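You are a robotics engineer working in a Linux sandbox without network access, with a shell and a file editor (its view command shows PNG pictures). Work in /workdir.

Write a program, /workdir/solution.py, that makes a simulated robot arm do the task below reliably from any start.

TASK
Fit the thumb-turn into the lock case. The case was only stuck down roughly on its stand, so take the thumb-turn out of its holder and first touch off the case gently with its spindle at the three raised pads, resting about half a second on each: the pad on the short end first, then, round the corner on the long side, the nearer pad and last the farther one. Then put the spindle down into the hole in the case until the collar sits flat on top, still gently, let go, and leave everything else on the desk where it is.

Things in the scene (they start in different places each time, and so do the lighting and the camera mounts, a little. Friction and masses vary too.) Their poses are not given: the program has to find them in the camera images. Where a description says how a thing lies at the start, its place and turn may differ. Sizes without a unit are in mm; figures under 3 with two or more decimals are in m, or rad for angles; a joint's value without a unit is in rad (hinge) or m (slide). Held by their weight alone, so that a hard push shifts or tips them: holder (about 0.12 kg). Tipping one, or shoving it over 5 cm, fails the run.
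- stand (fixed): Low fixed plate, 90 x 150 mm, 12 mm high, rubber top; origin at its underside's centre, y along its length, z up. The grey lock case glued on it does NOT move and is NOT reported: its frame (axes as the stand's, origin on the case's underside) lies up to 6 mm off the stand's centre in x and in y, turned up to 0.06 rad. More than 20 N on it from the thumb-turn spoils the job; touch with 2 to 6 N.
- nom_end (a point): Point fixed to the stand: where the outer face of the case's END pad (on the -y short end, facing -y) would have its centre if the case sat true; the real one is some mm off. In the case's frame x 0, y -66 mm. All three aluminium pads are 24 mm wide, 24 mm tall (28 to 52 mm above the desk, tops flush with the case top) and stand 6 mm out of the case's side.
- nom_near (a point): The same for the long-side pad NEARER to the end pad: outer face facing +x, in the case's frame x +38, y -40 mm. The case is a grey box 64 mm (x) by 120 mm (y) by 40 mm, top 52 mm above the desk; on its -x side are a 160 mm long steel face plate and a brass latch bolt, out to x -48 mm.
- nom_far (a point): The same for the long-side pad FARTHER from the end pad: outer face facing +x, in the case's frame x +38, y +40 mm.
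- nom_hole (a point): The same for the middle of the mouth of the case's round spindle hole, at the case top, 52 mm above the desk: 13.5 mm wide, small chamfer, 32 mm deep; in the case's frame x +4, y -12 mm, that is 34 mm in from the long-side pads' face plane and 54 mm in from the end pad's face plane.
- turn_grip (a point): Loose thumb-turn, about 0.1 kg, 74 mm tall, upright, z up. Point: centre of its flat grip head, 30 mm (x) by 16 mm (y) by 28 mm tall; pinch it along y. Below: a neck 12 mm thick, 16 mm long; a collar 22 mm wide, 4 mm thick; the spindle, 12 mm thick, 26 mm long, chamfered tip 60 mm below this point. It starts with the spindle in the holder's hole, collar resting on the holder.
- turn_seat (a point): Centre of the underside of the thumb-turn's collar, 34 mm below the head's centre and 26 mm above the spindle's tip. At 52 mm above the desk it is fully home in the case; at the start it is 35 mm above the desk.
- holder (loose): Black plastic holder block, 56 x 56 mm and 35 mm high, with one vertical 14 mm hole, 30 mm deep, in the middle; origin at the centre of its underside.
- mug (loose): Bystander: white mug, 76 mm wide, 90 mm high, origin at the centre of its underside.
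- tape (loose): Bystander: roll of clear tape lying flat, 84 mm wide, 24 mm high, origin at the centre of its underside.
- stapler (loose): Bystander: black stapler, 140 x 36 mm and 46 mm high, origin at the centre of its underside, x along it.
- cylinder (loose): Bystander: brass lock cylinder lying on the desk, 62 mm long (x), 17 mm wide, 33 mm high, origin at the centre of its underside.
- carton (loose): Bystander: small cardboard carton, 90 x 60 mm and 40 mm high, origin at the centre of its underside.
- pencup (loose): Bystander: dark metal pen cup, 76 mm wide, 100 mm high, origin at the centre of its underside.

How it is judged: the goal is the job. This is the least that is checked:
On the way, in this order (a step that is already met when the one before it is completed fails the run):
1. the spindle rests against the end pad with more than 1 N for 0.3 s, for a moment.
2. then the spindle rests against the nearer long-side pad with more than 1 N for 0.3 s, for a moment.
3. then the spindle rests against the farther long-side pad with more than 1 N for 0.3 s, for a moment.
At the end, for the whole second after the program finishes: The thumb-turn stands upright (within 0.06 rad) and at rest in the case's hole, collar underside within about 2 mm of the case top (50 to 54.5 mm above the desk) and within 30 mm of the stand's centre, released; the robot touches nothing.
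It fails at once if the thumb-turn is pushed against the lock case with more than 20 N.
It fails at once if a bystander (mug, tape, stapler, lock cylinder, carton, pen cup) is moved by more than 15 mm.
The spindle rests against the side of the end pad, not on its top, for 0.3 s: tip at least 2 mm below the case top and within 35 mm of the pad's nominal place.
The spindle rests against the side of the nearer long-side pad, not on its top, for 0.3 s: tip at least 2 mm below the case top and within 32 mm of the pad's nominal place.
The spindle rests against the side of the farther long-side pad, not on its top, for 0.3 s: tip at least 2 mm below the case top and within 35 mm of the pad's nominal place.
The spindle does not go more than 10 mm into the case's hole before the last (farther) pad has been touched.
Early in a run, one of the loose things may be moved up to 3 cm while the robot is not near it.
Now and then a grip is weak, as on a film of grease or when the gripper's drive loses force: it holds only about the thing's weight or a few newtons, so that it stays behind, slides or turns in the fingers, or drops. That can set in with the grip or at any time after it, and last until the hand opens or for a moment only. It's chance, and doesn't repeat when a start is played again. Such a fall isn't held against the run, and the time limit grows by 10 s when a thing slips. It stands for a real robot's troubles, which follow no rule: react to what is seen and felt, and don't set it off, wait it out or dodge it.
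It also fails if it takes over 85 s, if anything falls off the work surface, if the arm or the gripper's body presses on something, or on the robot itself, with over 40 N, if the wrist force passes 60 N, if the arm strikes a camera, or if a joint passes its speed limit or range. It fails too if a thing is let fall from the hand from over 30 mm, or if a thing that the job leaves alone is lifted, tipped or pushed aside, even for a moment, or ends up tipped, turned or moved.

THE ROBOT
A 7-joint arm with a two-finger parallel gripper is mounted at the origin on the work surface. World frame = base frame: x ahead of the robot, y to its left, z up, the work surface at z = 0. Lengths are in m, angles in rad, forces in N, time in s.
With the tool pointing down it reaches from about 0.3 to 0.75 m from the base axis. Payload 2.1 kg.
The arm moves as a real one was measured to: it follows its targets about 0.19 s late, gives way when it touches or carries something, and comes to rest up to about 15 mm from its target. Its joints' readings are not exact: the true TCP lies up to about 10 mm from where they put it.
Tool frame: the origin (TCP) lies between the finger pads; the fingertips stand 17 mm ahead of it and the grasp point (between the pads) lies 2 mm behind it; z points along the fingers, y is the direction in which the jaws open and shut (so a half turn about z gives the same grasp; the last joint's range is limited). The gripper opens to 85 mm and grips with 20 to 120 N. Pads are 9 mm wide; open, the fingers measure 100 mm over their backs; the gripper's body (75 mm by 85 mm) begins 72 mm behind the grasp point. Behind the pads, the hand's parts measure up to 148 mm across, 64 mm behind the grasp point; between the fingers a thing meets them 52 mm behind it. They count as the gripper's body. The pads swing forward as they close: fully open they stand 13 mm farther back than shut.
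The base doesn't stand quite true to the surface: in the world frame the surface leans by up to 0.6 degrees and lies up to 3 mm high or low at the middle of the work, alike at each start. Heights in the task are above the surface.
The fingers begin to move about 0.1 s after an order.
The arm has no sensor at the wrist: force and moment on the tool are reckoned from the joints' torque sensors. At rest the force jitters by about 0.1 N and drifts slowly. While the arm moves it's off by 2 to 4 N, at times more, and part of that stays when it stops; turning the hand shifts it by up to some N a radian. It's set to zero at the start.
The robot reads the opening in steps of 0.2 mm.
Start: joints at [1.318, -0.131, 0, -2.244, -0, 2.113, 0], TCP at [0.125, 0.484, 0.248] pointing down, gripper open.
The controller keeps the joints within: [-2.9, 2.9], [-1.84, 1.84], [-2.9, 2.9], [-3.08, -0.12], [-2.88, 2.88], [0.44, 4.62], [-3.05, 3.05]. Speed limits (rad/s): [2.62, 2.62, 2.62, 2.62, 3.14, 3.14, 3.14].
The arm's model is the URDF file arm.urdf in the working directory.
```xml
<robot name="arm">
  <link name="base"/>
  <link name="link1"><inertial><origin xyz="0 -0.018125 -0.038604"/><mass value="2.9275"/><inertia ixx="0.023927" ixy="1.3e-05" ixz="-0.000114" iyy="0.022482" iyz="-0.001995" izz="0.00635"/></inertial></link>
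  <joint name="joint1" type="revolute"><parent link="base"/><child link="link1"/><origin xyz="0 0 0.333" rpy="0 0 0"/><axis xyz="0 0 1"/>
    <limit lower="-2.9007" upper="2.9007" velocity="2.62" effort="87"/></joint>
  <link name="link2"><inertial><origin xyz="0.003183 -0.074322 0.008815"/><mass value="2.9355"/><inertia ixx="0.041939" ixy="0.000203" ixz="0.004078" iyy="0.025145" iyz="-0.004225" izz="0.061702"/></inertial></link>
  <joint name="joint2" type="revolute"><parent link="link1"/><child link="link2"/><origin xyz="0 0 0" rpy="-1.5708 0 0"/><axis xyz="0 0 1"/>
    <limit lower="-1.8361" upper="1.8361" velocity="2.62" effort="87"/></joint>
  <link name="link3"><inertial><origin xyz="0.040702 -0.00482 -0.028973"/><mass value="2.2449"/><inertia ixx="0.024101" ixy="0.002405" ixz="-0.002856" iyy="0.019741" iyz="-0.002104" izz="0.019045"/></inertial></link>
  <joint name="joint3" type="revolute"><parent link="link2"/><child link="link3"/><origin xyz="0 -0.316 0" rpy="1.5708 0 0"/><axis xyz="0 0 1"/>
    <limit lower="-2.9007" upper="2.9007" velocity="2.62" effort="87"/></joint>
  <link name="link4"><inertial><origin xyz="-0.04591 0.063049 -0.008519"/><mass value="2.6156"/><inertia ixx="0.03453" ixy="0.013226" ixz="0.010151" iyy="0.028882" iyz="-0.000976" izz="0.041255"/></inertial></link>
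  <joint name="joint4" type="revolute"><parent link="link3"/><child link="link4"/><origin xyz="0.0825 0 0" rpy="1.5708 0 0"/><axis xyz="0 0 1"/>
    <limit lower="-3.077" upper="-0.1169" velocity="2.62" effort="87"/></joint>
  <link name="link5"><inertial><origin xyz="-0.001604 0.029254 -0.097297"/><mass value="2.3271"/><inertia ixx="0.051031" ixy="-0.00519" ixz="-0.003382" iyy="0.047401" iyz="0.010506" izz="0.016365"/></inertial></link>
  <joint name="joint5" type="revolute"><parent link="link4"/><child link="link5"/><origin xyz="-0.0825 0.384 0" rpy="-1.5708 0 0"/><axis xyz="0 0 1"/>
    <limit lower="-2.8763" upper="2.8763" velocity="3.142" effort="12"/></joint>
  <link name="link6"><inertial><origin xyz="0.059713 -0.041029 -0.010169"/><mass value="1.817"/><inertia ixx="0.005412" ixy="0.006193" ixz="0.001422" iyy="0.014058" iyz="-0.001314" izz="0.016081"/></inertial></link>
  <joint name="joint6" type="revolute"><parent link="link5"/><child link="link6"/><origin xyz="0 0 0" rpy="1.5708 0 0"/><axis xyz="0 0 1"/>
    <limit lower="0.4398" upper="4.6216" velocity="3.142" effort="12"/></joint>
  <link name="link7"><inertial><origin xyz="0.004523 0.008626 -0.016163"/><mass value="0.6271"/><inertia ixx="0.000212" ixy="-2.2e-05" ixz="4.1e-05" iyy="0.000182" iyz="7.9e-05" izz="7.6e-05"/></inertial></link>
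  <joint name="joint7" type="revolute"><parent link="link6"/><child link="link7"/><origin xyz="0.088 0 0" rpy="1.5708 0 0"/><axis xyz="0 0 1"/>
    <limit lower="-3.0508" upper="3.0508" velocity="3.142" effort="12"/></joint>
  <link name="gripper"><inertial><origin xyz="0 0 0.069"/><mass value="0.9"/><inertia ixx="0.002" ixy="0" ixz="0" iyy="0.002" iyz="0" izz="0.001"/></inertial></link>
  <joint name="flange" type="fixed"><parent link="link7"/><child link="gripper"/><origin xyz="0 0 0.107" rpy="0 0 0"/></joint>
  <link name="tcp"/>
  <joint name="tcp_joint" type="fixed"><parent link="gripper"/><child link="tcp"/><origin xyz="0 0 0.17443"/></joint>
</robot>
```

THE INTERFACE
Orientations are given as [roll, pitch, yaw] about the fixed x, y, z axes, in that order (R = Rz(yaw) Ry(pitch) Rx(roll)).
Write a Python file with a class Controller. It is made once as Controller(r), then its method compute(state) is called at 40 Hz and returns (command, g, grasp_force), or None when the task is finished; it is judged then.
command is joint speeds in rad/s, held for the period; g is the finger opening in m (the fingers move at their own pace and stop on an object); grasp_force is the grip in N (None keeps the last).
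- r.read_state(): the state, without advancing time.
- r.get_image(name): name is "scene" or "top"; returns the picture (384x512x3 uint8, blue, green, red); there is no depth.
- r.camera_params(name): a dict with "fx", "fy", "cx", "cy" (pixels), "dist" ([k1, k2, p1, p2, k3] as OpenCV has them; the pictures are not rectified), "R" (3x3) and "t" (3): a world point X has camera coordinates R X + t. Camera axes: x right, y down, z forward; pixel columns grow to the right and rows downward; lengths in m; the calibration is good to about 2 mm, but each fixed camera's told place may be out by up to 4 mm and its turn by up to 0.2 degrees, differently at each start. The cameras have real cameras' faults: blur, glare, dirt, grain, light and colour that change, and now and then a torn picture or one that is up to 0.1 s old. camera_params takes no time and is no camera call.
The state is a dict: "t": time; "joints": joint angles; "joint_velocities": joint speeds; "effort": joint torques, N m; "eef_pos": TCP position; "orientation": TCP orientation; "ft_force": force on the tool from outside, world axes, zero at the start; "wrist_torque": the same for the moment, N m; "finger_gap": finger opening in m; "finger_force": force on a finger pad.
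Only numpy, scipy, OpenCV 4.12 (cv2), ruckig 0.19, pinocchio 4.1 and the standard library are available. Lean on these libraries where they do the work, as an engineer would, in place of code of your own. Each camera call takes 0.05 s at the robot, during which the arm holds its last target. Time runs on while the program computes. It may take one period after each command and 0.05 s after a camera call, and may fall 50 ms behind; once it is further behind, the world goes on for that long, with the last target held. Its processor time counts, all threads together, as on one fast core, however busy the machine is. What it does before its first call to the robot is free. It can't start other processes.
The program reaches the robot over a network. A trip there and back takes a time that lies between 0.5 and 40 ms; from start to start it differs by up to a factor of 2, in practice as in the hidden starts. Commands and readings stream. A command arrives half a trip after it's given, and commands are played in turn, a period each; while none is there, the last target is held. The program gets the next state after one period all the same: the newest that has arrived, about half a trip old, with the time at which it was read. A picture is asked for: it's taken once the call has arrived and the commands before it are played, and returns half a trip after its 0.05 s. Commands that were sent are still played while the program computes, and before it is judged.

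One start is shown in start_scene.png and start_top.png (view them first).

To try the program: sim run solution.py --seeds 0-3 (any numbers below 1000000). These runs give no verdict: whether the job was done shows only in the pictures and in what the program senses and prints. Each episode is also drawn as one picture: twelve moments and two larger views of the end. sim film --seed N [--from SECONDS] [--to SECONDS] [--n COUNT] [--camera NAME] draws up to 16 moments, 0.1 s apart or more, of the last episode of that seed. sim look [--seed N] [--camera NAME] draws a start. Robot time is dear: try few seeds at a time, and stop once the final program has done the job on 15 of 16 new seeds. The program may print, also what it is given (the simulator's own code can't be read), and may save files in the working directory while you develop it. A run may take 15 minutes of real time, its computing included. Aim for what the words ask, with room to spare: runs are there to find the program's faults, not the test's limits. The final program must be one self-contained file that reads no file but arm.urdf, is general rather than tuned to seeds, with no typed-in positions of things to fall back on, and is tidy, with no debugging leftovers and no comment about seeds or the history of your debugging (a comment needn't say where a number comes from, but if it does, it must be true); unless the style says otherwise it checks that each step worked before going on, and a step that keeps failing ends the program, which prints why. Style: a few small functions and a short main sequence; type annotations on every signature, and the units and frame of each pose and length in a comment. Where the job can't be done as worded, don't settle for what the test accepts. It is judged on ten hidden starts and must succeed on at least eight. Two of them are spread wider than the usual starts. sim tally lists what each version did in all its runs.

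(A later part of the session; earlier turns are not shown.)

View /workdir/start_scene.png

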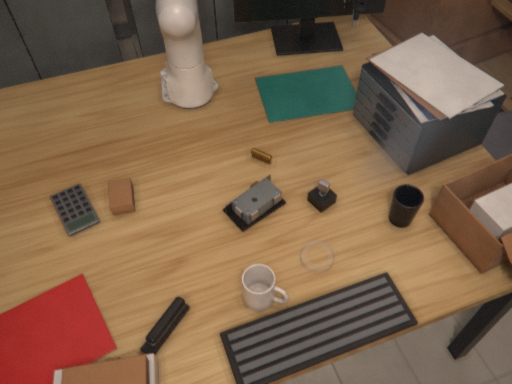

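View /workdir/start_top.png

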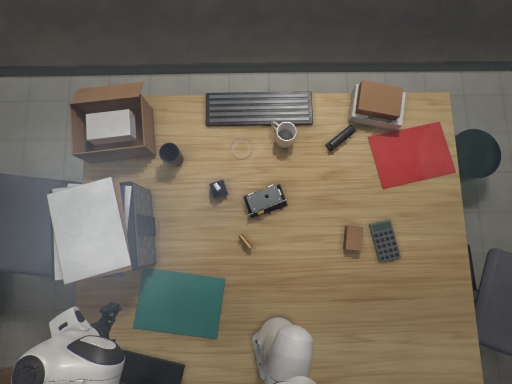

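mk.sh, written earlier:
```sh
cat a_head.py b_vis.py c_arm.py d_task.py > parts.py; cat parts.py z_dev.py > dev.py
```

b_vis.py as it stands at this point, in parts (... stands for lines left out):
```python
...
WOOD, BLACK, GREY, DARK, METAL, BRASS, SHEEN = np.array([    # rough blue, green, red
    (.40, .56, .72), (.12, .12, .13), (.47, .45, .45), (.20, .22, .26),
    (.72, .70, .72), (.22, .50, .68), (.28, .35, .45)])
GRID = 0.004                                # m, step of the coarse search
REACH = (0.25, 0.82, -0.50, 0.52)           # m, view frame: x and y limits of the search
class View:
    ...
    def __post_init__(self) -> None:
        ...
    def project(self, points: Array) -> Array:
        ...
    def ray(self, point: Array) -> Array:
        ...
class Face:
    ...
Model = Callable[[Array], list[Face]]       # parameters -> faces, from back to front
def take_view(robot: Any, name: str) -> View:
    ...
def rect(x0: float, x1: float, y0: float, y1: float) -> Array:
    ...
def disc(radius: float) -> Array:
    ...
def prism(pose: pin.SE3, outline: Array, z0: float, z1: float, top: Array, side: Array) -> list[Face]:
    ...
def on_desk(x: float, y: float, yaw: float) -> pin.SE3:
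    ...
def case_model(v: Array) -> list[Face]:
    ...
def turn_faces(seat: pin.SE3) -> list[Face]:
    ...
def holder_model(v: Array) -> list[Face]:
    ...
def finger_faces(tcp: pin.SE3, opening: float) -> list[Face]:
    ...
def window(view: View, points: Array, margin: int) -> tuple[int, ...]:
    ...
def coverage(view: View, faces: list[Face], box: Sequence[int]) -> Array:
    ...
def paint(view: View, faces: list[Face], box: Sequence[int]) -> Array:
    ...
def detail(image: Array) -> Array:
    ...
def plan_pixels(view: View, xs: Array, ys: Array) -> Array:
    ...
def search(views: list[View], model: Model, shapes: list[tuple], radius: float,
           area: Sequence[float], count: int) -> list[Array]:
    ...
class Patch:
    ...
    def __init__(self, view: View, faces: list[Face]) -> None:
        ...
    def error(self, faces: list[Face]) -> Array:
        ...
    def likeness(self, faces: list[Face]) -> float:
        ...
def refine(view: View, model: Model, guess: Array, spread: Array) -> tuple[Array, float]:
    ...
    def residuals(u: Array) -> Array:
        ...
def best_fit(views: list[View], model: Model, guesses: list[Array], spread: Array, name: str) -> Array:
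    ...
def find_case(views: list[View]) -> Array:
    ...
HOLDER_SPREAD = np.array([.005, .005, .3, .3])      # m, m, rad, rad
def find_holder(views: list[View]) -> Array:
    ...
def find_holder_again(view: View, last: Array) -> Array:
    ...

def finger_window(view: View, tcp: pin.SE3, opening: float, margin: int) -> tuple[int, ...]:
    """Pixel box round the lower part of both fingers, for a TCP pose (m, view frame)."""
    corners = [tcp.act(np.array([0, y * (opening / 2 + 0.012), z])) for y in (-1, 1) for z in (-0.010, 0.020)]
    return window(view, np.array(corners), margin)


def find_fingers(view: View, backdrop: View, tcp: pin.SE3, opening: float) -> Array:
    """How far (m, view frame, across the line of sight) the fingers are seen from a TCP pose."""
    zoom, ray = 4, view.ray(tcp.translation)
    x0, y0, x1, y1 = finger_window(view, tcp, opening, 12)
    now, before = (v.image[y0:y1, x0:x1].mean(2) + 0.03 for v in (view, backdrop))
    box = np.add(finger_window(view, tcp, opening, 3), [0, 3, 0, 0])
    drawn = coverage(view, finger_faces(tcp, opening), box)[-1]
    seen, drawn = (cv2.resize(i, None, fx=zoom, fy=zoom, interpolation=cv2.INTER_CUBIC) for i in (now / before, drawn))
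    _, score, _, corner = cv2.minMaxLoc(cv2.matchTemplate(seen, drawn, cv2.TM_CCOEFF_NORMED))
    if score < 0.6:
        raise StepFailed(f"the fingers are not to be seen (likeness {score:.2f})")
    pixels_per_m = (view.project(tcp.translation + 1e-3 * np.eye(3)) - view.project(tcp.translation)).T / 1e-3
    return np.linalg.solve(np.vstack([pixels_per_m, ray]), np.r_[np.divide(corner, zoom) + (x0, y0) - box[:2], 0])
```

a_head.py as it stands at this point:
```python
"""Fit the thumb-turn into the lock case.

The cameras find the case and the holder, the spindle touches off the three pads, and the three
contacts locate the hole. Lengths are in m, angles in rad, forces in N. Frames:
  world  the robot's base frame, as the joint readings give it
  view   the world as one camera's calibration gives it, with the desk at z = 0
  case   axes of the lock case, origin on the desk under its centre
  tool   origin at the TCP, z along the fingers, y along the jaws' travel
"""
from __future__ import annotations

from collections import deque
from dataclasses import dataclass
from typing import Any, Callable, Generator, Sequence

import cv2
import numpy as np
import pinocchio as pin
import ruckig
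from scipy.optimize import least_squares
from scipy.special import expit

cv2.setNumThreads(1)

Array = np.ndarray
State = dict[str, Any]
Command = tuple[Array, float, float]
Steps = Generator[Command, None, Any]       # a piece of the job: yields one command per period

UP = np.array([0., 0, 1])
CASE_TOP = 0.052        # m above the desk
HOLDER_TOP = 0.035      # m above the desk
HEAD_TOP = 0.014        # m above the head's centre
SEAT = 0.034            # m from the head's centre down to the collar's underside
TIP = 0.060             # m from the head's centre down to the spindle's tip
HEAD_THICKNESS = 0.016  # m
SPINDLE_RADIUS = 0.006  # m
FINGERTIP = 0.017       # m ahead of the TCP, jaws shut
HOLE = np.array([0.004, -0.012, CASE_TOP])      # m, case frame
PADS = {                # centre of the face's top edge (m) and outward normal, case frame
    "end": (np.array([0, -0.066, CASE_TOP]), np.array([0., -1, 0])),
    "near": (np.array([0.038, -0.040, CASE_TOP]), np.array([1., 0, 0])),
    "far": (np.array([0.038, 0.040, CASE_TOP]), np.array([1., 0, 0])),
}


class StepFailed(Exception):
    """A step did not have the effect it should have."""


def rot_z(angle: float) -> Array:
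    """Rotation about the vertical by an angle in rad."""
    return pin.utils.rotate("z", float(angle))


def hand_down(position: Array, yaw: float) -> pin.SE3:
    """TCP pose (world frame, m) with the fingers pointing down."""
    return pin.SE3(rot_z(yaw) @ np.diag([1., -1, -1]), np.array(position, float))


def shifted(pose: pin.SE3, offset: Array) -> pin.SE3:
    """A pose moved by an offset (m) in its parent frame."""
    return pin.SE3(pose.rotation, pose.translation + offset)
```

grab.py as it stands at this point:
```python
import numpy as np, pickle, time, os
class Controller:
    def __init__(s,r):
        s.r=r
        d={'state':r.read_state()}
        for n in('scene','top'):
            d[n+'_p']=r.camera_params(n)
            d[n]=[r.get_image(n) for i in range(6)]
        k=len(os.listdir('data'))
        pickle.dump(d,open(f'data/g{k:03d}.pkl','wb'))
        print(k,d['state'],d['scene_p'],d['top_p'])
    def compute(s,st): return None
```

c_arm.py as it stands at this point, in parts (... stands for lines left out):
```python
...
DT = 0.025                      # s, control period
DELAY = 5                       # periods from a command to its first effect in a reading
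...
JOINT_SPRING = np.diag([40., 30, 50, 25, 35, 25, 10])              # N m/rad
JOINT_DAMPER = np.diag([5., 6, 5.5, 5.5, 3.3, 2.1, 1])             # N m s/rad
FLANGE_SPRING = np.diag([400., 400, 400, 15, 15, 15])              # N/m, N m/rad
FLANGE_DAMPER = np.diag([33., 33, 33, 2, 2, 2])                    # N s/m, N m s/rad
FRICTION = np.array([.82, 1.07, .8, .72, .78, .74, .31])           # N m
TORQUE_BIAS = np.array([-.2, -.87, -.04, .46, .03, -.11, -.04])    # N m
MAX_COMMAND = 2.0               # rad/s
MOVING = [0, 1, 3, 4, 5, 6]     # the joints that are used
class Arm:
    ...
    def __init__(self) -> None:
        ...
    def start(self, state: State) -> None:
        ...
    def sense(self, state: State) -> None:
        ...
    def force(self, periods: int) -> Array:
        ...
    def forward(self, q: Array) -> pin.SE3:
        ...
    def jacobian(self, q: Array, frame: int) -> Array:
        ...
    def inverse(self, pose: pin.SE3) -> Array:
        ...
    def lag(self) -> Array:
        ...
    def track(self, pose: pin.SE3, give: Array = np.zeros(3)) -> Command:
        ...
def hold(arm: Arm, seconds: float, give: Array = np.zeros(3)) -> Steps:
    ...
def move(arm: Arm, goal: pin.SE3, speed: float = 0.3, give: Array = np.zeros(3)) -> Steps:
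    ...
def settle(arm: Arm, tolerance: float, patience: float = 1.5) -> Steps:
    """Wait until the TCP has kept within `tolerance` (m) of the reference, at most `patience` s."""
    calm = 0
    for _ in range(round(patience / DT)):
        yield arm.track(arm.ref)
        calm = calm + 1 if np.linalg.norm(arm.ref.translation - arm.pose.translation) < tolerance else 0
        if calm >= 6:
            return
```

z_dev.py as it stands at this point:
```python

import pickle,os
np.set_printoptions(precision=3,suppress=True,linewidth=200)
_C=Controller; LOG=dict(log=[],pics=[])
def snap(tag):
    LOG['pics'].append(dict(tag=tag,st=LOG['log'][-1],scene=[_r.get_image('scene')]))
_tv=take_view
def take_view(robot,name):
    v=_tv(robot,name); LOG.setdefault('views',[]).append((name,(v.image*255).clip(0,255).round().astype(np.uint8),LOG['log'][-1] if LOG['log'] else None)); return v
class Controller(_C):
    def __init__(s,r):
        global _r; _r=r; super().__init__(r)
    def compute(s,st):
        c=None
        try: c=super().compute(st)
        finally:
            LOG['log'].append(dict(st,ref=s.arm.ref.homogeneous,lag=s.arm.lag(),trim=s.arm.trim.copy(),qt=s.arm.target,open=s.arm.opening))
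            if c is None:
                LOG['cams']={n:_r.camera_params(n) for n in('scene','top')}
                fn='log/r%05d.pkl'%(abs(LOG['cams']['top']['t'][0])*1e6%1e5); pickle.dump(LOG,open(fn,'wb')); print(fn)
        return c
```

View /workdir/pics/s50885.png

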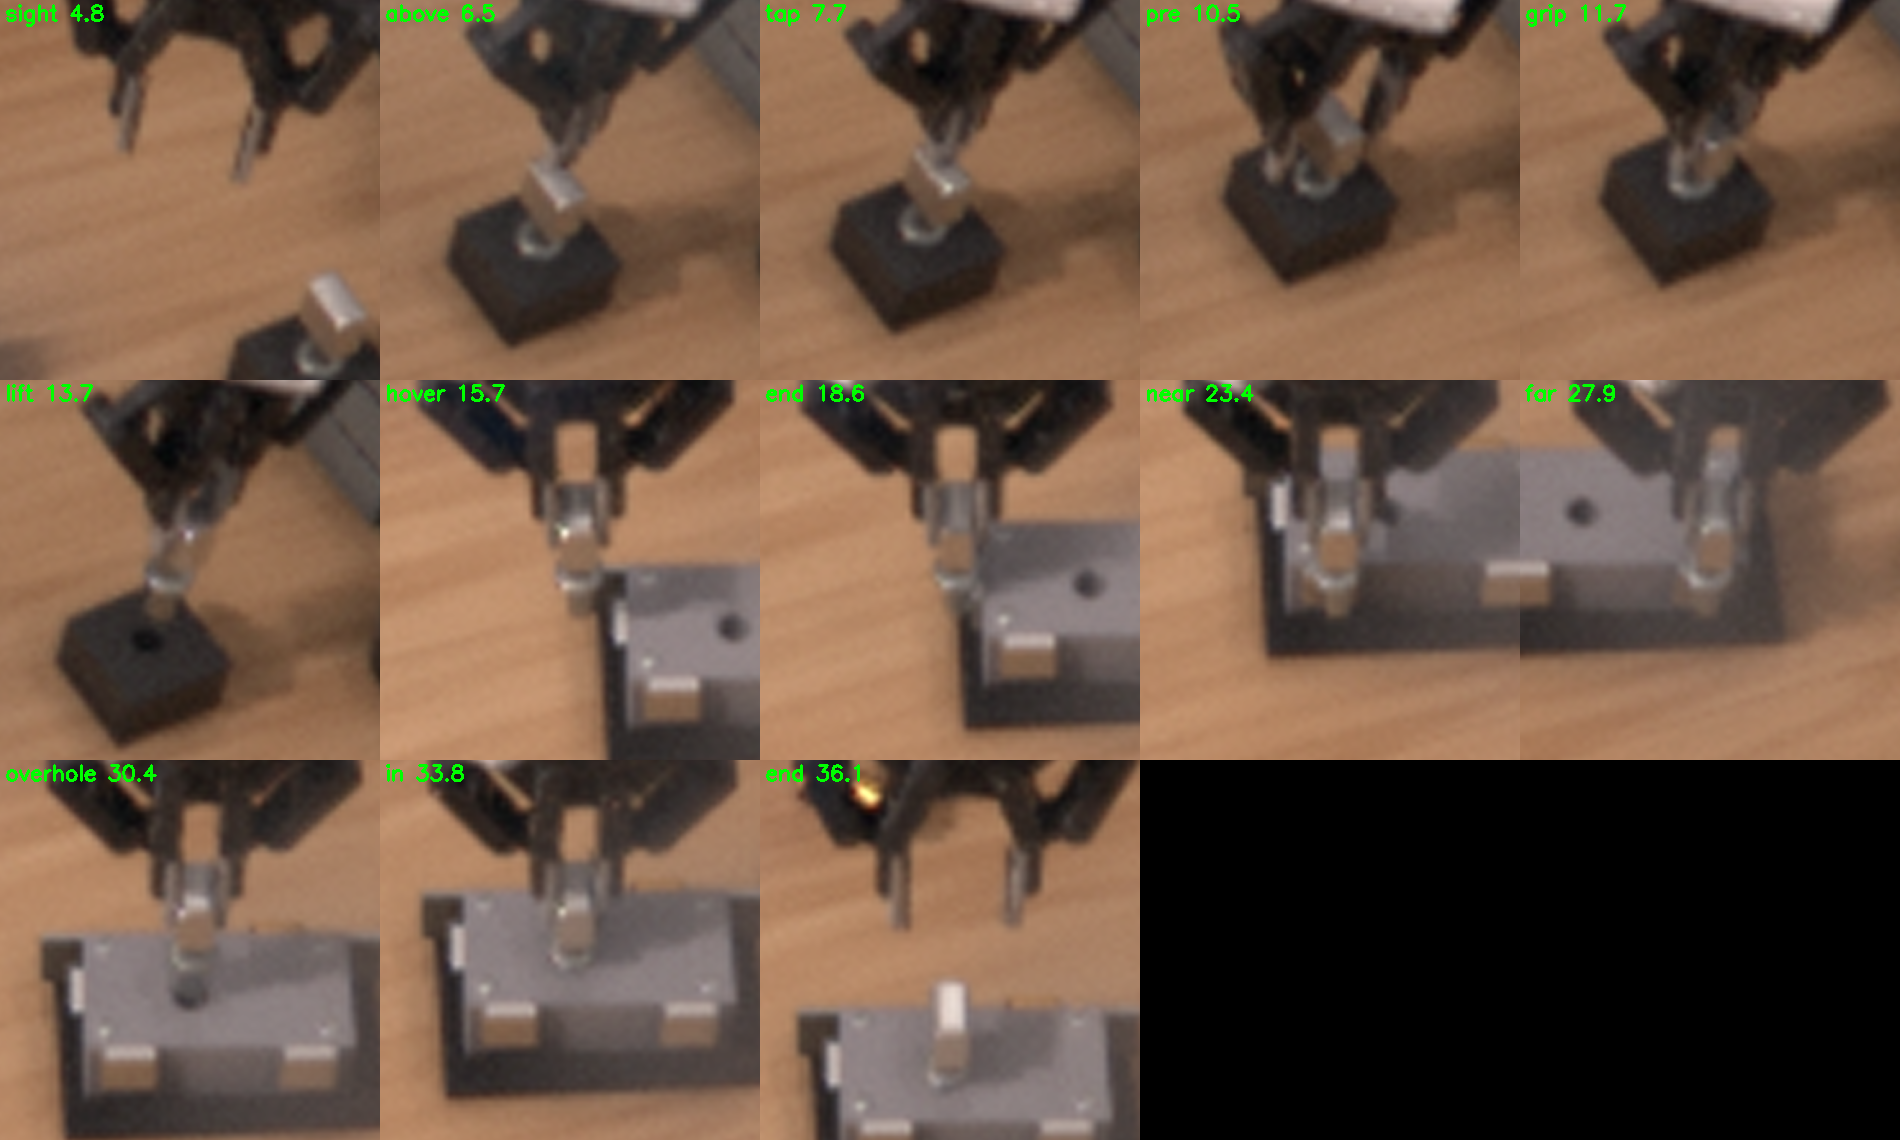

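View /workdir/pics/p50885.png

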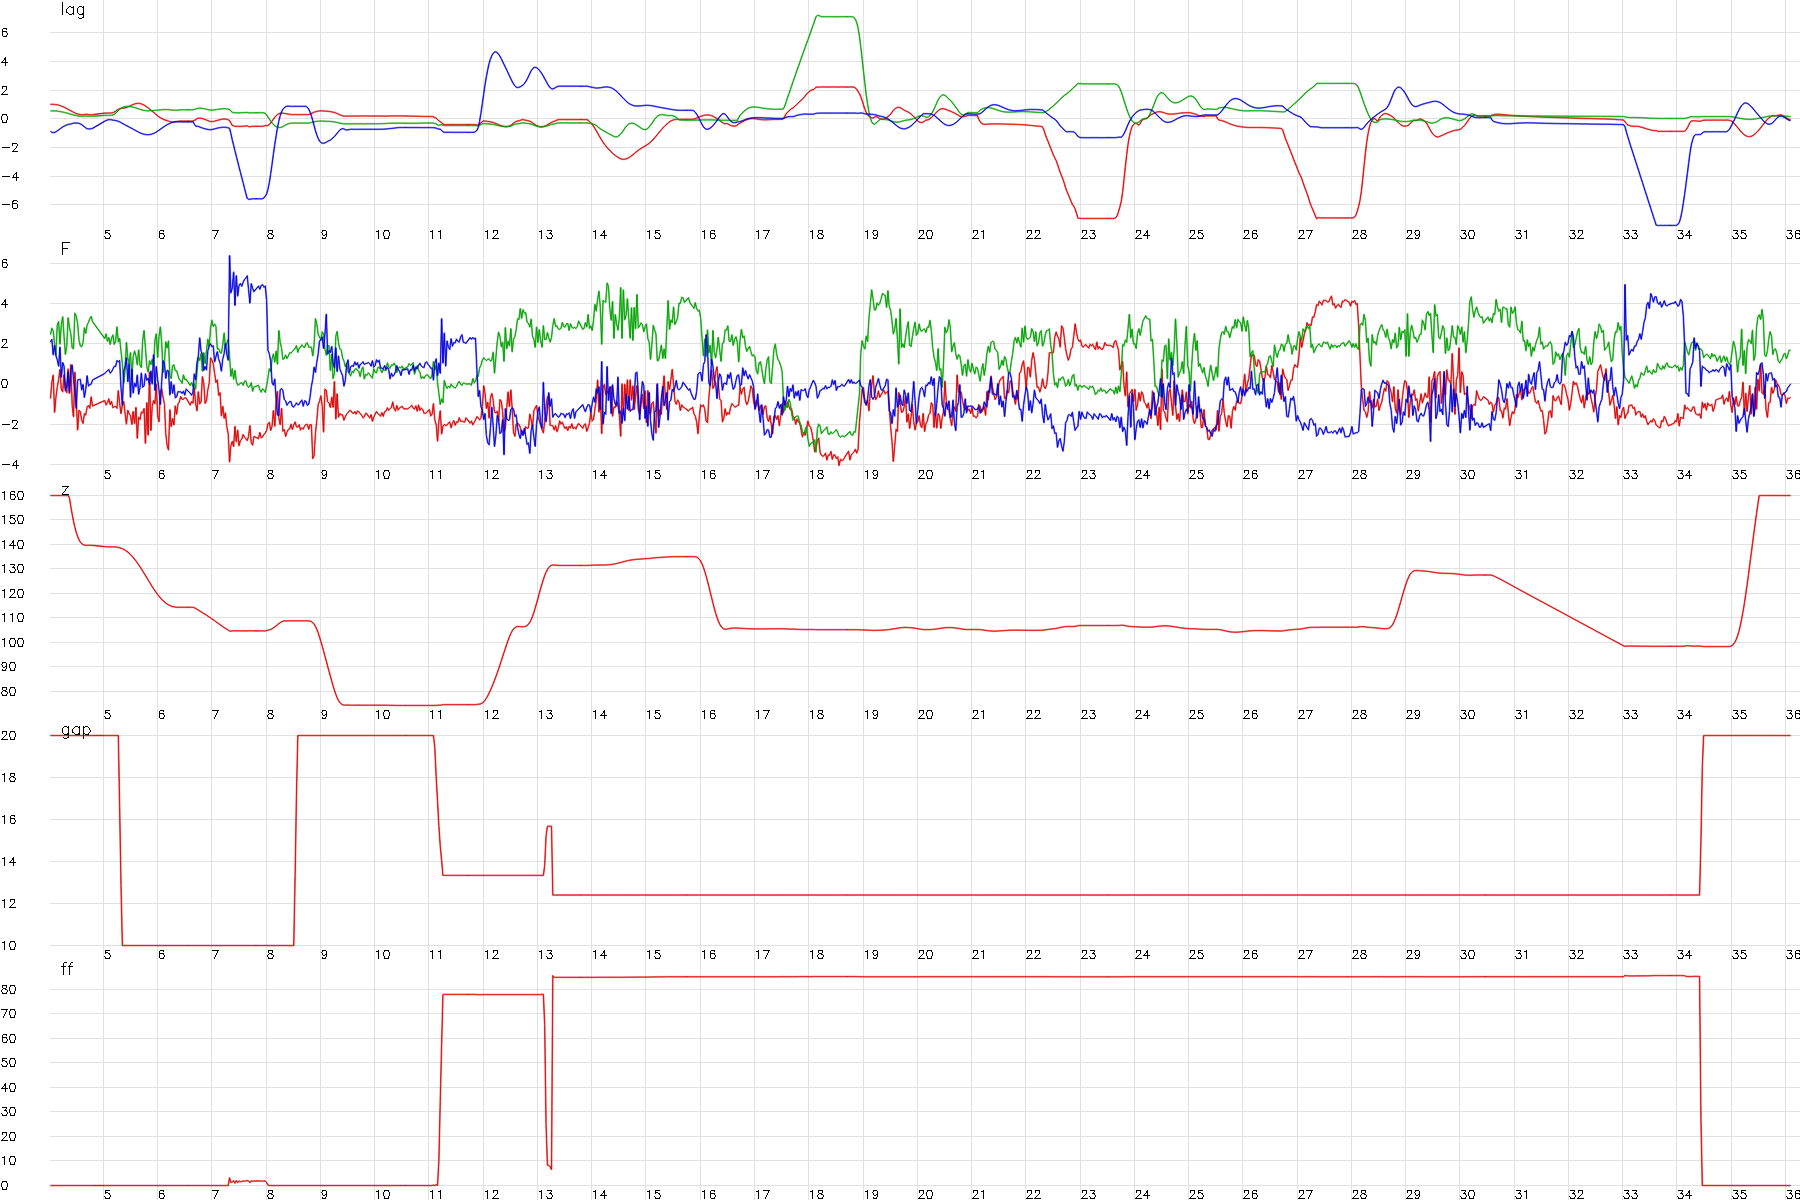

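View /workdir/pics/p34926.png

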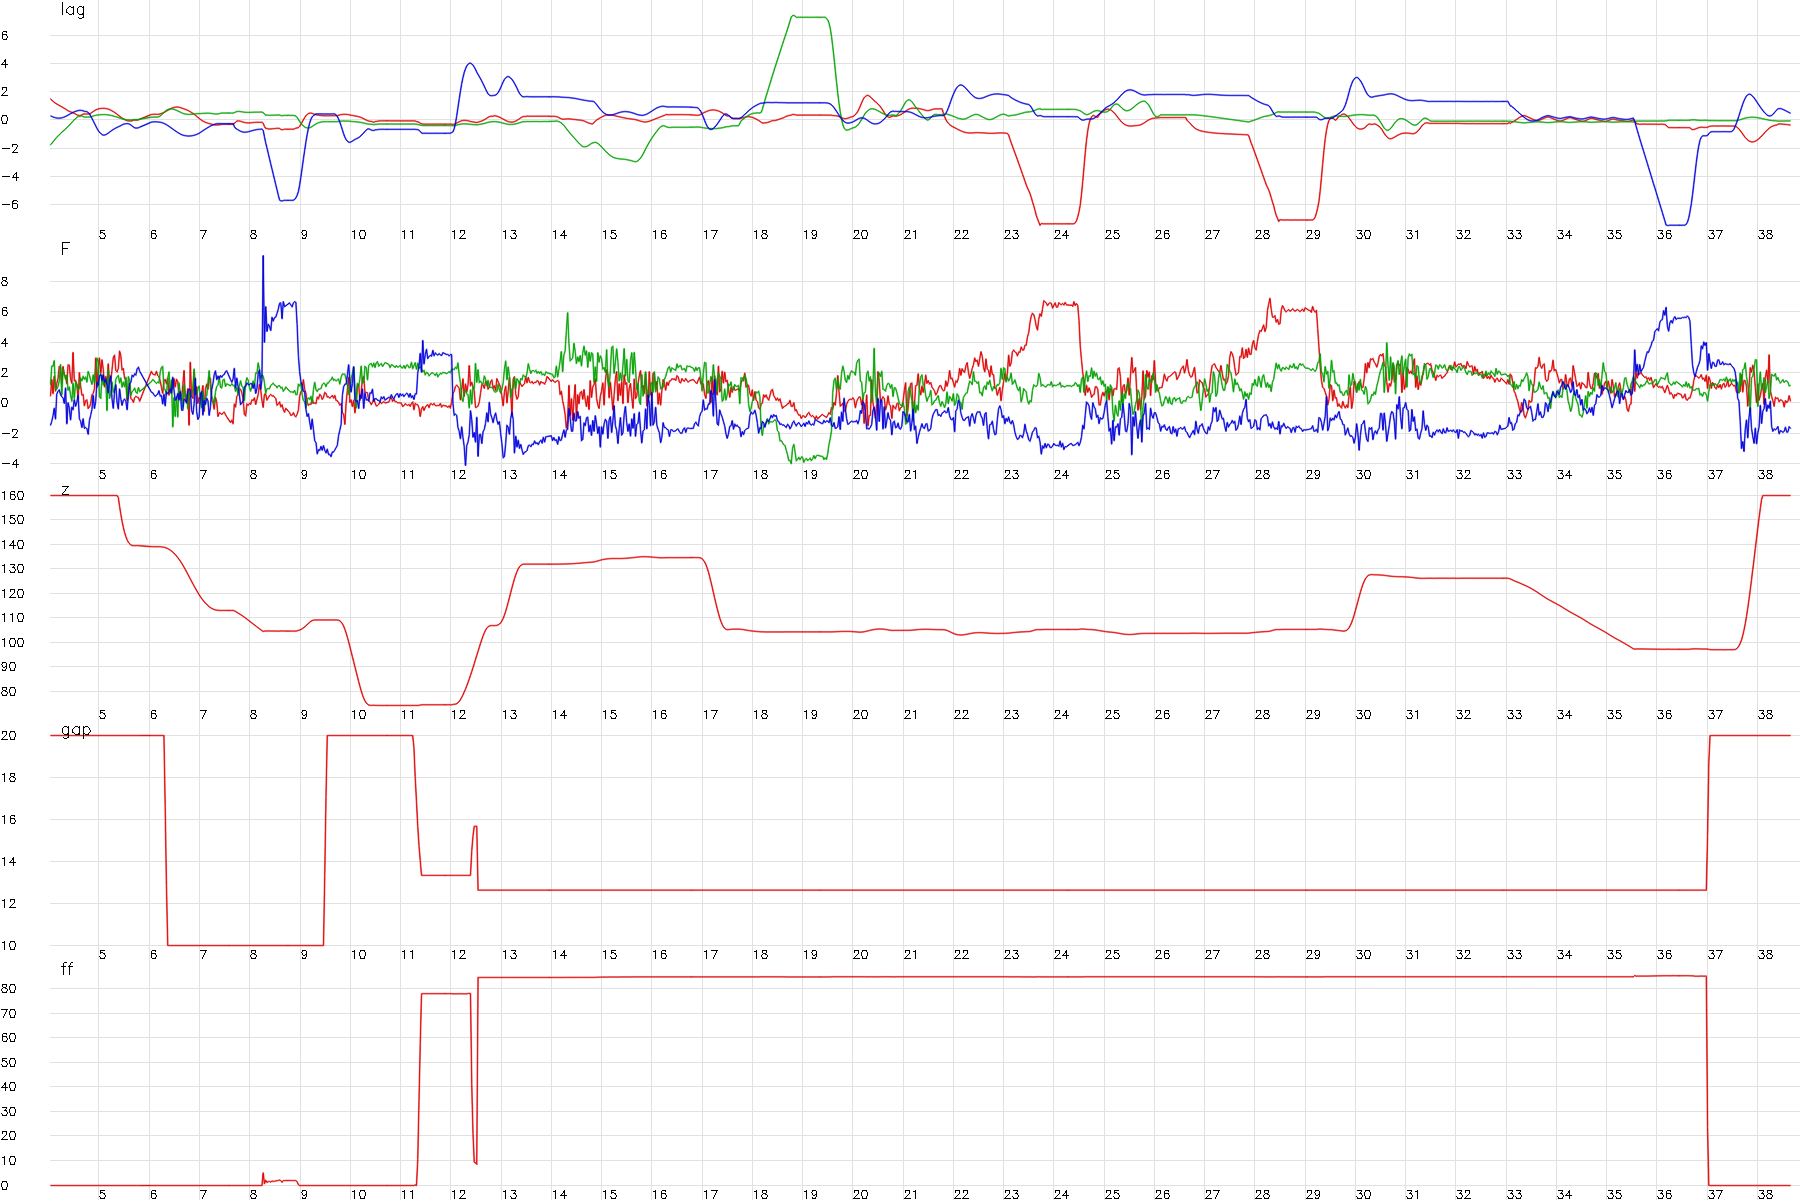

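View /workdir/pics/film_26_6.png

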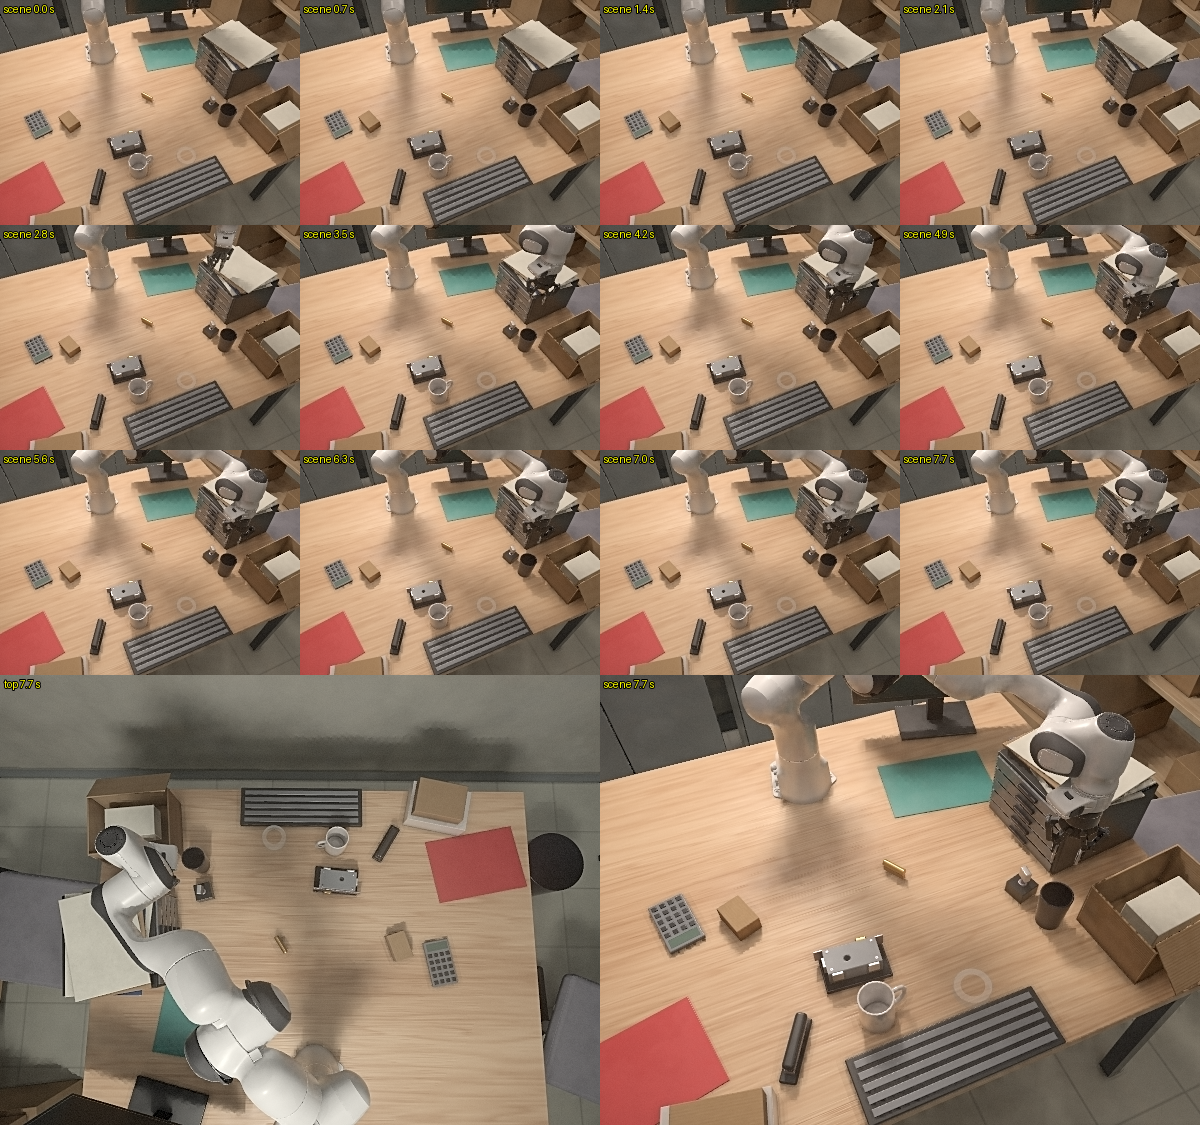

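```bash
cd /workdir; cat > d_task.py <<'E'
# ---------------------------------------------------------------- job

OPENING = 0.042         # m, jaws clear of the head
GRIP = 80.0             # N
STIFFNESS = 600.0       # N/m, roughly, of the arm at the tool
STANDOFF = 0.010        # m between spindle and pad before a touch
TOUCH_DEPTH = 0.012     # m, spindle's tip below the case top at a touch
TRAVEL_HEIGHT = 0.25    # m, TCP above the desk while the empty hand crosses it
ATTEMPTS = 4


class GripSlipped(StepFailed):
    """The thumb-turn is still in the fingers, but it may have slid or turned."""


class TurnLost(StepFailed):
    """The thumb-turn is not in the fingers."""


@dataclass
class Site:
    """Where things are, in the world frame (m)."""
    grip: pin.SE3       # TCP at the centre of the head, thumb-turn in its holder
    case: pin.SE3       # the case frame

    def spindle_at(self, tip: Array) -> pin.SE3:
        """TCP pose (world frame) that puts the spindle's tip at a point of the case frame (m)."""
        return self.case * hand_down(tip + TIP * UP, 0)

    def tip_of(self, tcp: pin.SE3) -> Array:
        """The spindle's tip (m, case frame) for a TCP pose (world frame)."""
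        return self.case.actInv(tcp.act(TIP * UP))


def press(arm: Arm, direction: Array, travel: float, force: float) -> Steps:
    """Creep along a unit vector (world frame) until something resists with about `force` (N).

    Returns the force reading (N, world frame) from before the contact, or None if nothing was
    met within `travel` (m). The arm's lag is a cleaner sign of contact than its force reading.
    """
    start, unloaded = arm.pose.translation, deque([arm.force(8)], maxlen=30)
    while (arm.pose.translation - start) @ direction < travel:
        yield arm.track(shifted(arm.ref, 0.011 * DT * direction), direction)
        lag, zero = arm.lag() @ direction, np.mean(unloaded, axis=0)
        if lag < 0.0015:
            unloaded.append(arm.force(1))
        if lag * STIFFNESS > force or (lag > 0.003 and (zero - arm.force(4)) @ direction > force + 2):
            return zero
    return None


def watched(arm: Arm, steps: Steps, least_force: float = 0.7 * GRIP) -> Steps:
    """Run some steps, but break off if the fingers close or their force (N) drops."""
    try:
        while True:
            if arm.state["finger_gap"] < HEAD_THICKNESS / 2:
                raise TurnLost("the thumb-turn is not in the fingers")
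            if arm.state["finger_force"] < least_force:
                raise GripSlipped(f"the grip fell to {arm.state['finger_force']:.0f} N")
            yield next(steps)
    except StopIteration as done:
        return done.value


def sighting_poses(scene: View, head: Array, case: Array) -> list[pin.SE3]:
    """TCP poses (m) beside the head, towards the case, those with plain desk behind the fingers first."""
    yaw = np.arctan2(*-scene.ray(head)[1::-1])
    side = np.sign((case - head[:2]) @ rot_z(yaw)[:2, 1])
    poses = [hand_down(head + rot_z(yaw) @ [-0.02, side * step, 0.07], yaw) for step in (0, 0.035, 0.07, 0.105)]
    warmth = []
    for pose in poses:
        x0, y0, x1, y1 = finger_window(scene, pose, OPENING, 8)
        warmth.append(np.percentile(scene.image[y0:y1, x0:x1] @ [-1, 0, 1], 3))
    return [poses[k] for k in np.argsort(0.05 * np.arange(len(poses)) - np.divide(warmth, max(warmth)))]


def sight_fingers(robot: Any, arm: Arm, backdrop: View, poses: list[pin.SE3]) -> Steps:
    """Show the fingers to the scene camera. Returns the view and their offset across it (m)."""
    arm.opening = OPENING
    yield from move(arm, hand_down([*poses[0].translation[:2], TRAVEL_HEIGHT], yaw_of(poses[0])), 0.4)
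    for pose in poses:
        yield from move(arm, pose)
        yield from settle(arm, 0.001)
        view = take_view(robot, "scene")
        across = find_fingers(view, backdrop, arm.pose, arm.state["finger_gap"])
        if across is not None:
            return view, across
    raise StepFailed("the fingers are not to be seen")


def feel_head(arm: Arm, grip: pin.SE3, margin: float) -> Steps:
    """Tap the head's top with shut fingers, within `margin` (m) of where a grip pose has it.

    Returns how much higher (m) it is. The hand ends just above it, still shut.
    """
    top = shifted(grip, (HEAD_TOP + FINGERTIP) * UP)
    arm.opening = 0.0
    yield from move(arm, shifted(top, margin * UP))
    yield from settle(arm, 0.001, 0.4)
    if (yield from press(arm, -UP, 2 * margin, 2.0)) is None:
        raise StepFailed("the thumb-turn's head is not where it should be")
    higher = arm.pose.translation[2] - top.translation[2]
    yield from move(arm, shifted(top, (higher + 0.006) * UP), give=UP)
    return higher


def survey(robot: Any, arm: Arm) -> Steps:
    """Find the case and the thumb-turn, and tie the cameras to the arm. Returns the Site.

    The scene camera gives the fingers' offset across its line of sight; a tap on the head gives
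    the rest.
    """
    views = [take_view(robot, name) for name in ("scene", "top")]
    case, holder = find_case(views), find_holder(views)
    case_xy = holder[0, :2] + (case - holder[:, :3]).mean(0)[:2]        # m, scene view frame
    poses = sighting_poses(views[0], np.r_[holder[0, :2], HOLDER_TOP + SEAT], case_xy)
    view, across = yield from sight_fingers(robot, arm, views[0], poses)
    ray, again = view.ray(arm.pose.translation), find_holder_again(view, holder[0])
    moved = np.linalg.norm(again[:2] - holder[0, :2]) > 0.003
    head = hand_down([*again[:2], HOLDER_TOP + SEAT], again[2] if moved else holder[:, 2].mean())
    level = ray * across[2] / ray[2] - across                           # m, view to world, if level
    offset = level + ray / ray[2] * (yield from feel_head(arm, shifted(head, level), 0.016))
    note('survey',case.ravel(),holder.ravel(),again,'moved',moved,'across',across*1e3,'off',offset*1e3)
    return Site(shifted(head, offset), shifted(on_desk(*case_xy, case[:, 2].mean()), offset))


def grip_head(arm: Arm, grip: pin.SE3) -> Steps:
    """Open, go down round the head to a TCP pose (world frame) and pinch it."""
    arm.opening = OPENING
    yield from move(arm, shifted(grip, (arm.ref.translation - grip.translation)[2] * UP))
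    yield from hold(arm, 0.3)
    yield from move(arm, grip, 0.08)
    yield from settle(arm, 0.0007, 0.8)
    snap('pre')
    arm.grip = GRIP
    for arm.opening in np.linspace(OPENING, 0, 30):
        yield from hold(arm, DT)
    yield from hold(arm, 0.25)
    if arm.state["finger_gap"] > HEAD_THICKNESS + 0.002:
        raise GripSlipped("the head is askew in the fingers")


def touch_pad(arm: Arm, site: Site, name: str, face: Array, normal: Array, doubt: float) -> Steps:
    """Rest the spindle on a pad's face (m, case frame), expected to within `doubt` (m).

    Returns where the tip was (m, case frame).
    """
    outward = site.case.rotation @ normal
    yield from move(arm, site.spindle_at(face + (SPINDLE_RADIUS + STANDOFF) * normal - TOUCH_DEPTH * UP), 0.1)
    yield from settle(arm, 0.001, 0.3)
    if np.linalg.norm(arm.lag()) > 0.005:
        raise StepFailed(f"the spindle is held up on its way to the {name} pad")
    zero = yield from press(arm, -outward, STANDOFF + doubt, 4.0)
    if zero is None:
        yield from move(arm, shifted(arm.ref, (STANDOFF + doubt) * outward), 0.1, outward)
        raise GripSlipped(f"the spindle gave way at the {name} pad")
    for _ in range(3):
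        yield from hold(arm, 0.5, outward)
        felt, tip = (arm.force(12) - zero) @ outward, site.tip_of(arm.pose)
        if felt > 2.0:
            print(f"{name} pad touched with {felt:.1f} N")
            note('   t %.1f'%arm.state['t'],(tip-face-SPINDLE_RADIUS*normal)*1e3,'lag %.1f'%(arm.lag()@outward*1e3)); snap(name)
            yield from move(arm, site.spindle_at(tip + 0.007 * normal), 0.1, outward)
            return tip
        yield from move(arm, shifted(arm.ref, -0.0015 * outward), give=outward)
    raise StepFailed(f"the {name} pad is not felt")


def touch_off(arm: Arm, site: Site) -> Steps:
    """Lift the thumb-turn out and touch the three pads. Returns the hole's mouth (m, case frame)."""
    (end, end_out), (near, side_out), (far, _) = PADS.values()
    beside = SPINDLE_RADIUS + STANDOFF
    above_end = site.spindle_at(end + beside * end_out + 0.02 * UP)
    yield from move(arm, shifted(site.grip, (above_end.translation - site.grip.translation)[2] * UP), 0.07)
    yield from move(arm, above_end)
    a = yield from touch_pad(arm, site, "end", end, end_out, 0.010)
    along = (a - end) * abs(end_out) - SPINDLE_RADIUS * end_out         # m, the case's shift in y
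    corner = np.array([near[0] + SPINDLE_RADIUS, end[1] - SPINDLE_RADIUS, CASE_TOP - TOUCH_DEPTH])
    yield from move(arm, site.spindle_at(corner + along + 0.005 * (end_out + side_out)), 0.1)
    b = yield from touch_pad(arm, site, "near", near + along, side_out, 0.010)
    across = (b - near) * side_out - SPINDLE_RADIUS * side_out          # m, the case's shift in x
    c = yield from touch_pad(arm, site, "far", far + along + across, side_out, 0.004)
    turn = np.arctan2(b[0] - c[0], c[1] - b[1])
    if abs(turn) > 0.05:
        raise GripSlipped("the touches do not agree with the pictures")
    a, b = rot_z(-turn) @ a, rot_z(-turn) @ b
    return rot_z(turn) @ [b[0] - SPINDLE_RADIUS - near[0] + HOLE[0], a[1] + SPINDLE_RADIUS - end[1] + HOLE[1], CASE_TOP]


def lower_into_hole(arm: Arm, home: pin.SE3, tries: Sequence[Sequence[float]]) -> Steps:
    """Lower the spindle into a hole until the collar stops it, with the TCP about at `home`.

    If the tip lands beside the hole, it is lifted and tried at the next shift (m, tool x and y).
    """
    height = (arm.ref.translation - home.translation)[2]
    for shift in tries:
        goal = home * pin.SE3(np.eye(3), np.r_[shift, 0.])
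        yield from move(arm, shifted(goal, height * UP), 0.1)
        yield from settle(arm, 0.0005, 0.8)
        if (yield from press(arm, -UP, height + 0.008, 2.5)) is None:
            raise StepFailed("the collar met nothing")
        height = (arm.pose.translation - home.translation)[2]
        note('   lowered %.1f'%arm.state['t'],shift,home.actInv(arm.pose.translation)*1e3); snap('low')
        if height < TIP - SEAT - 0.005:
            yield from move(arm, shifted(goal, (height - 0.001) * UP), give=UP)
            return
        height += 0.004
        yield from move(arm, shifted(goal, height * UP), give=UP)
    raise StepFailed("the spindle does not find the hole")


def let_go(arm: Arm) -> Steps:
    """Open the jaws and check that they have opened."""
    arm.opening = OPENING
    yield from hold(arm, 0.5)
    if arm.state["finger_gap"] < OPENING - 0.005:
        raise StepFailed("the jaws do not open")


def put_back(arm: Arm, site: Site) -> Steps:
    """Return the thumb-turn to its holder, allowing for a slide down and a turn about the jaws' axis."""
    away = arm.ref.translation - site.grip.translation
    if np.linalg.norm(away[:2]) > 0.001:
        clear = CASE_TOP - HOLDER_TOP + TIP - SEAT + 0.03       # m above the grip pose
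        yield from move(arm, shifted(arm.ref, (clear - away[2]) * UP), 0.1)
        yield from move(arm, shifted(site.grip, clear * UP), 0.25)
        yield from move(arm, shifted(site.grip, 0.042 * UP), 0.06, UP)
    yield from lower_into_hole(arm, site.grip, [(x * 0.0035, 0) for x in (0, 1, -1, 2, 3, -2, 4, -3)])


def take_and_touch(robot: Any, arm: Arm, site: Site) -> Steps:
    """Grip and touch off, gripping afresh after a slip. Returns the hole's mouth (m, case frame)."""
    for _ in range(ATTEMPTS):
        try:
            yield from grip_head(arm, site.grip)
            return (yield from watched(arm, touch_off(arm, site)))
        except GripSlipped as trouble:
            print(f"{trouble}: putting the thumb-turn back to grip it afresh"); note('   t %.1f'%arm.state['t'])
            yield from watched(arm, put_back(arm, site), 0)
            yield from let_go(arm)
    raise StepFailed("the grip keeps slipping")


def insert(arm: Arm, site: Site, mouth: Array) -> Steps:
    """Carry the spindle over the hole's mouth (m, case frame) and down until the collar sits."""
    yield from move(arm, shifted(arm.ref, (TOUCH_DEPTH + 0.018) * UP), 0.1)
    yield from move(arm, site.spindle_at(mouth + 0.014 * UP), 0.1)
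    ring = [(0, 0), (1, 0), (-1, 0), (0, 1), (0, -1), (2, 0), (-2, 0), (3, 0), (-3, 0)]
    yield from lower_into_hole(arm, site.spindle_at(mouth - (TIP - SEAT) * UP), 0.0025 * np.array(ring))


def check_seated(arm: Arm, site: Site, mouth: Array) -> Steps:
    """Feel that the released thumb-turn is all the way down, and take the hand away."""
    home = site.spindle_at(mouth - (TIP - SEAT) * UP)
    yield from move(arm, shifted(home, 0.05 * UP), 0.15)
    arm.opening = 0.0
    yield from hold(arm, 0.3)
    higher = yield from feel_head(arm, home, 0.007)
    yield from move(arm, shifted(home, 0.09 * UP))
    yield from hold(arm, 0.3)
    note('higher',higher*1e3); snap('done')
    if higher > 0.004:
        raise StepFailed(f"the collar stands {1000 * higher:.0f} mm above the case")


def job(robot: Any, arm: Arm) -> Steps:
    """The main sequence."""
    site = yield from survey(robot, arm)
    mouth = yield from take_and_touch(robot, arm, site)
    yield from watched(arm, insert(arm, site, mouth), 0)
    yield from let_go(arm)
    yield from check_seated(arm, site, mouth)
    print("the thumb-turn is seated")


class Controller:
    """Plays the job, one command per period."""

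    def __init__(self, r: Any) -> None:
        self.arm = Arm()
        self.arm.start(r.read_state())
        self.steps = job(r, self.arm)

    def compute(self, state: State) -> Command | None:
        """The next joint speeds (rad/s), opening (m) and grip (N), or None at the end."""
        self.arm.sense(state)
        try:
            return next(self.steps, None)
        except StepFailed as reason:
            print(f"stopped: {reason}")
            return None
E
python - <<'E'
s=open('a_head.py').read()
s=s.replace('def shifted(','''def yaw_of(pose: pin.SE3) -> float:
    """Heading (rad) of a pose's x axis."""
    return float(np.arctan2(pose.rotation[1, 0], pose.rotation[0, 0]))


def shifted(''')
open('a_head.py','w').write(s)
s=open('b_vis.py').read()
s=s.replace('''        raise StepFailed(f"the fingers are not to be seen (likeness {score:.2f})")''','        return None').replace("opening: float) -> Array:\n    \"\"\"How far (m, view frame, across the line of sight) the fingers are seen from a TCP pose.","opening: float) -> Array | None:\n    \"\"\"How far (m, view frame, across the line of sight) the fingers are from a TCP pose, if seen.")
open('b_vis.py','w').write(s)
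s=open('c_arm.py').read()
s=s.replace("kept within `tolerance` (m) of the reference, at most","kept within `tolerance` (m) of the reference in x and y, at most").replace("np.linalg.norm(arm.ref.translation - arm.pose.translation) < tolerance","np.linalg.norm((arm.ref.translation - arm.pose.translation)[:2]) < tolerance")
open('c_arm.py','w').write(s)
s=open('z_dev.py').read()
s=s.replace("_C=Controller;","note=print\n_C=Controller;").replace("pickle.dump(LOG,open(fn,'wb')); print(fn)","pickle.dump(LOG,open(fn,'wb')); ff=np.array([[l['t'],l['finger_force']] for l in LOG['log']]); k=np.nonzero(abs(np.diff(ff[:,1]))>15)[0]+1; print(fn,'grip:',' '.join('%.2f:%d'%tuple(x) for x in ff[k]))")
open('z_dev.py','w').write(s)
E
sh mk.sh; sim run dev.py --seeds 6,20-24 | grep -v drawn
```

```text
seed 6: ran (39.62 s, 1.27 s of it while the program computed)
  peaks (forces smoothed over 0.04 s; joint_speed as a share of its limit): {'wrist_N': 4.34, 'joint_speed': 0.35}
  printed:
    survey [ 0.613 -0.074 -0.1    0.609 -0.075 -0.091] [ 0.573  0.379 -0.029  0.268  0.568  0.377  0.022  0.269] [ 0.573  0.378 -0.079  0.271] moved False across [-3.194 -0.831  2.035] off [ 8.503 -2.946  4.755]
    end pad touched with 4.3 N
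       t 17.5 [  0.184  -4.891 -12.978] lag -7.8
    near pad touched with 2.9 N
       t 22.4 [ -4.477  -0.282 -11.677] lag -7.7
    far pad touched with 3.7 N
       t 26.5 [  0.817  -0.641 -11.7  ] lag -7.7
       lowered 33.0 [0. 0.] [ 0.557 -0.165 -1.993]
    higher 1.0769745940128195
    the thumb-turn is seated
    log/r44051.pkl grip: 10.83:23 10.86:49 10.88:75 33.52:12
seed 20: ran (39.18 s, 1.14 s of it while the program computed)
  peaks (forces smoothed over 0.04 s; joint_speed as a share of its limit): {'wrist_N': 4.62, 'joint_speed': 0.32}
  printed:
    survey [ 0.645 -0.165 -0.06   0.643 -0.165 -0.063] [ 0.491  0.294 -0.06   1.314  0.487  0.296  0.046  1.306] [ 0.491  0.294 -0.064  1.315] moved False across [-2.057 -2.752  0.254] off [6.055 0.215 4.618]
    end pad touched with 4.3 N
       t 17.3 [  0.304  -4.529 -13.569] lag -7.9
    near pad touched with 2.5 N
       t 22.1 [ -3.147  -0.312 -12.394] lag -7.6
    far pad touched with 4.9 N
       t 26.2 [  1.192  -0.335 -12.266] lag -7.7
       lowered 32.6 [0. 0.] [ 0.277 -0.119 -2.754]
    higher 1.7886661383027802
    the thumb-turn is seated
    log/r42829.pkl grip: 10.53:23 10.55:49 10.57:75 33.13:11
seed 21: ran (39.68 s, 1.12 s of it while the program computed)
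  peaks (forces smoothed over 0.04 s; joint_speed as a share of its limit): {'wrist_N': 5.38, 'joint_speed': 0.4}
  printed:
    survey [0.448 0.    0.028 0.452 0.003 0.021] [0.651 0.206 0.189 0.124 0.656 0.209 0.254 0.125] [0.65  0.206 0.199 0.123] moved False across [-4.71  3.61  4.61] off [10.688 -8.063  4.984]
    end pad touched with 3.9 N
       t 17.5 [ -0.055   1.157 -11.971] lag -7.8
    near pad touched with 2.3 N
       t 22.3 [-3.287 -0.244 -9.385] lag -7.8
    far pad touched with 2.1 N
       t 26.4 [ 1.03  -0.243 -9.577] lag -7.8
       lowered 32.9 [0. 0.] [ 1.218 -0.045 -1.136]
    higher 0.3425342340032944
    the thumb-turn is seated
    log/r56781.pkl grip: 10.90:23 10.93:49 10.95:76 33.48:11
seed 22: ran (44.02 s, 1.12 s of it while the program computed)
  peaks (forces smoothed over 0.04 s; joint_speed as a share of its limit): {'wrist_N': 4.77, 'joint_speed': 0.35}
  printed:
    survey [ 0.604 -0.112  0.256  0.606 -0.117  0.262] [ 0.495  0.14  -0.148  1.205  0.498  0.136 -0.14   1.214] [ 0.494  0.14  -0.146  1.206] moved False across [-4.767  2.491  4.724] off [12.431 -5.904  4.81 ]
    the grip fell to 41 N: putting the thumb-turn back to grip it afresh
       t 10.8
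       lowered 11.7 (0.0, 0) [ 0.256 -0.269 -3.302]
    end pad touched with 3.7 N
       t 20.3 [  0.081  -2.682 -12.612] lag -7.9
    near pad touched with 3.4 N
       t 26.2 [ -6.22   -0.436 -11.718] lag -9.2
    far pad touched with 2.8 N
       t 30.2 [  0.892  -0.288 -11.655] lag -7.6
       lowered 37.4 [0. 0.] [ 0.668 -0.255 -1.977]
    higher 1.2216795784591172
    the thumb-turn is seated
    log/r78603.pkl grip: 10.21:23 10.23:49 10.26:75 10.81:41 10.83:21 10.91:51 10.93:84 12.23:20 12.26:0 14.03:23 14.06:49 14.08:76 37.92:11
seed 23: ran (9.94 s, 1.06 s of it while the program computed)
  peaks (forces smoothed over 0.04 s; joint_speed as a share of its limit): {'wrist_N': 0.97, 'joint_speed': 0.32}
  printed:
    stopped: the thumb-turn's head is not where it should be
    log/r48763.pkl grip: 
seed 24: ran (38.65 s, 1.28 s of it while the program computed)
  peaks (forces smoothed over 0.04 s; joint_speed as a share of its limit): {'wrist_N': 5.17, 'joint_speed': 0.39}
  printed:
    survey [ 0.431 -0.021  0.314  0.427 -0.015  0.309] [ 0.506  0.231 -0.319  1.127  0.5    0.24  -0.399  1.16 ] [ 0.505  0.231 -0.325  1.129] moved False across [-3.015 -0.966  2.082] off [ 8.674 -2.148  4.67 ]
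    end pad touched with 5.9 N
       t 16.6 [  0.299  -0.161 -11.02 ] lag -7.9
    near pad touched with 3.6 N
       t 21.4 [-2.33  -0.653 -9.625] lag -7.8
    far pad touched with 4.0 N
       t 25.3 [ 1.392 -0.557 -9.269] lag -7.8
       lowered 31.9 [0. 0.] [ 1.172  0.161 -1.506]
    higher 0.7104890973642919
    the thumb-turn is seated
    log/r71158.pkl grip: 10.19:23 10.22:49 10.24:75 32.47:11
6 run
```

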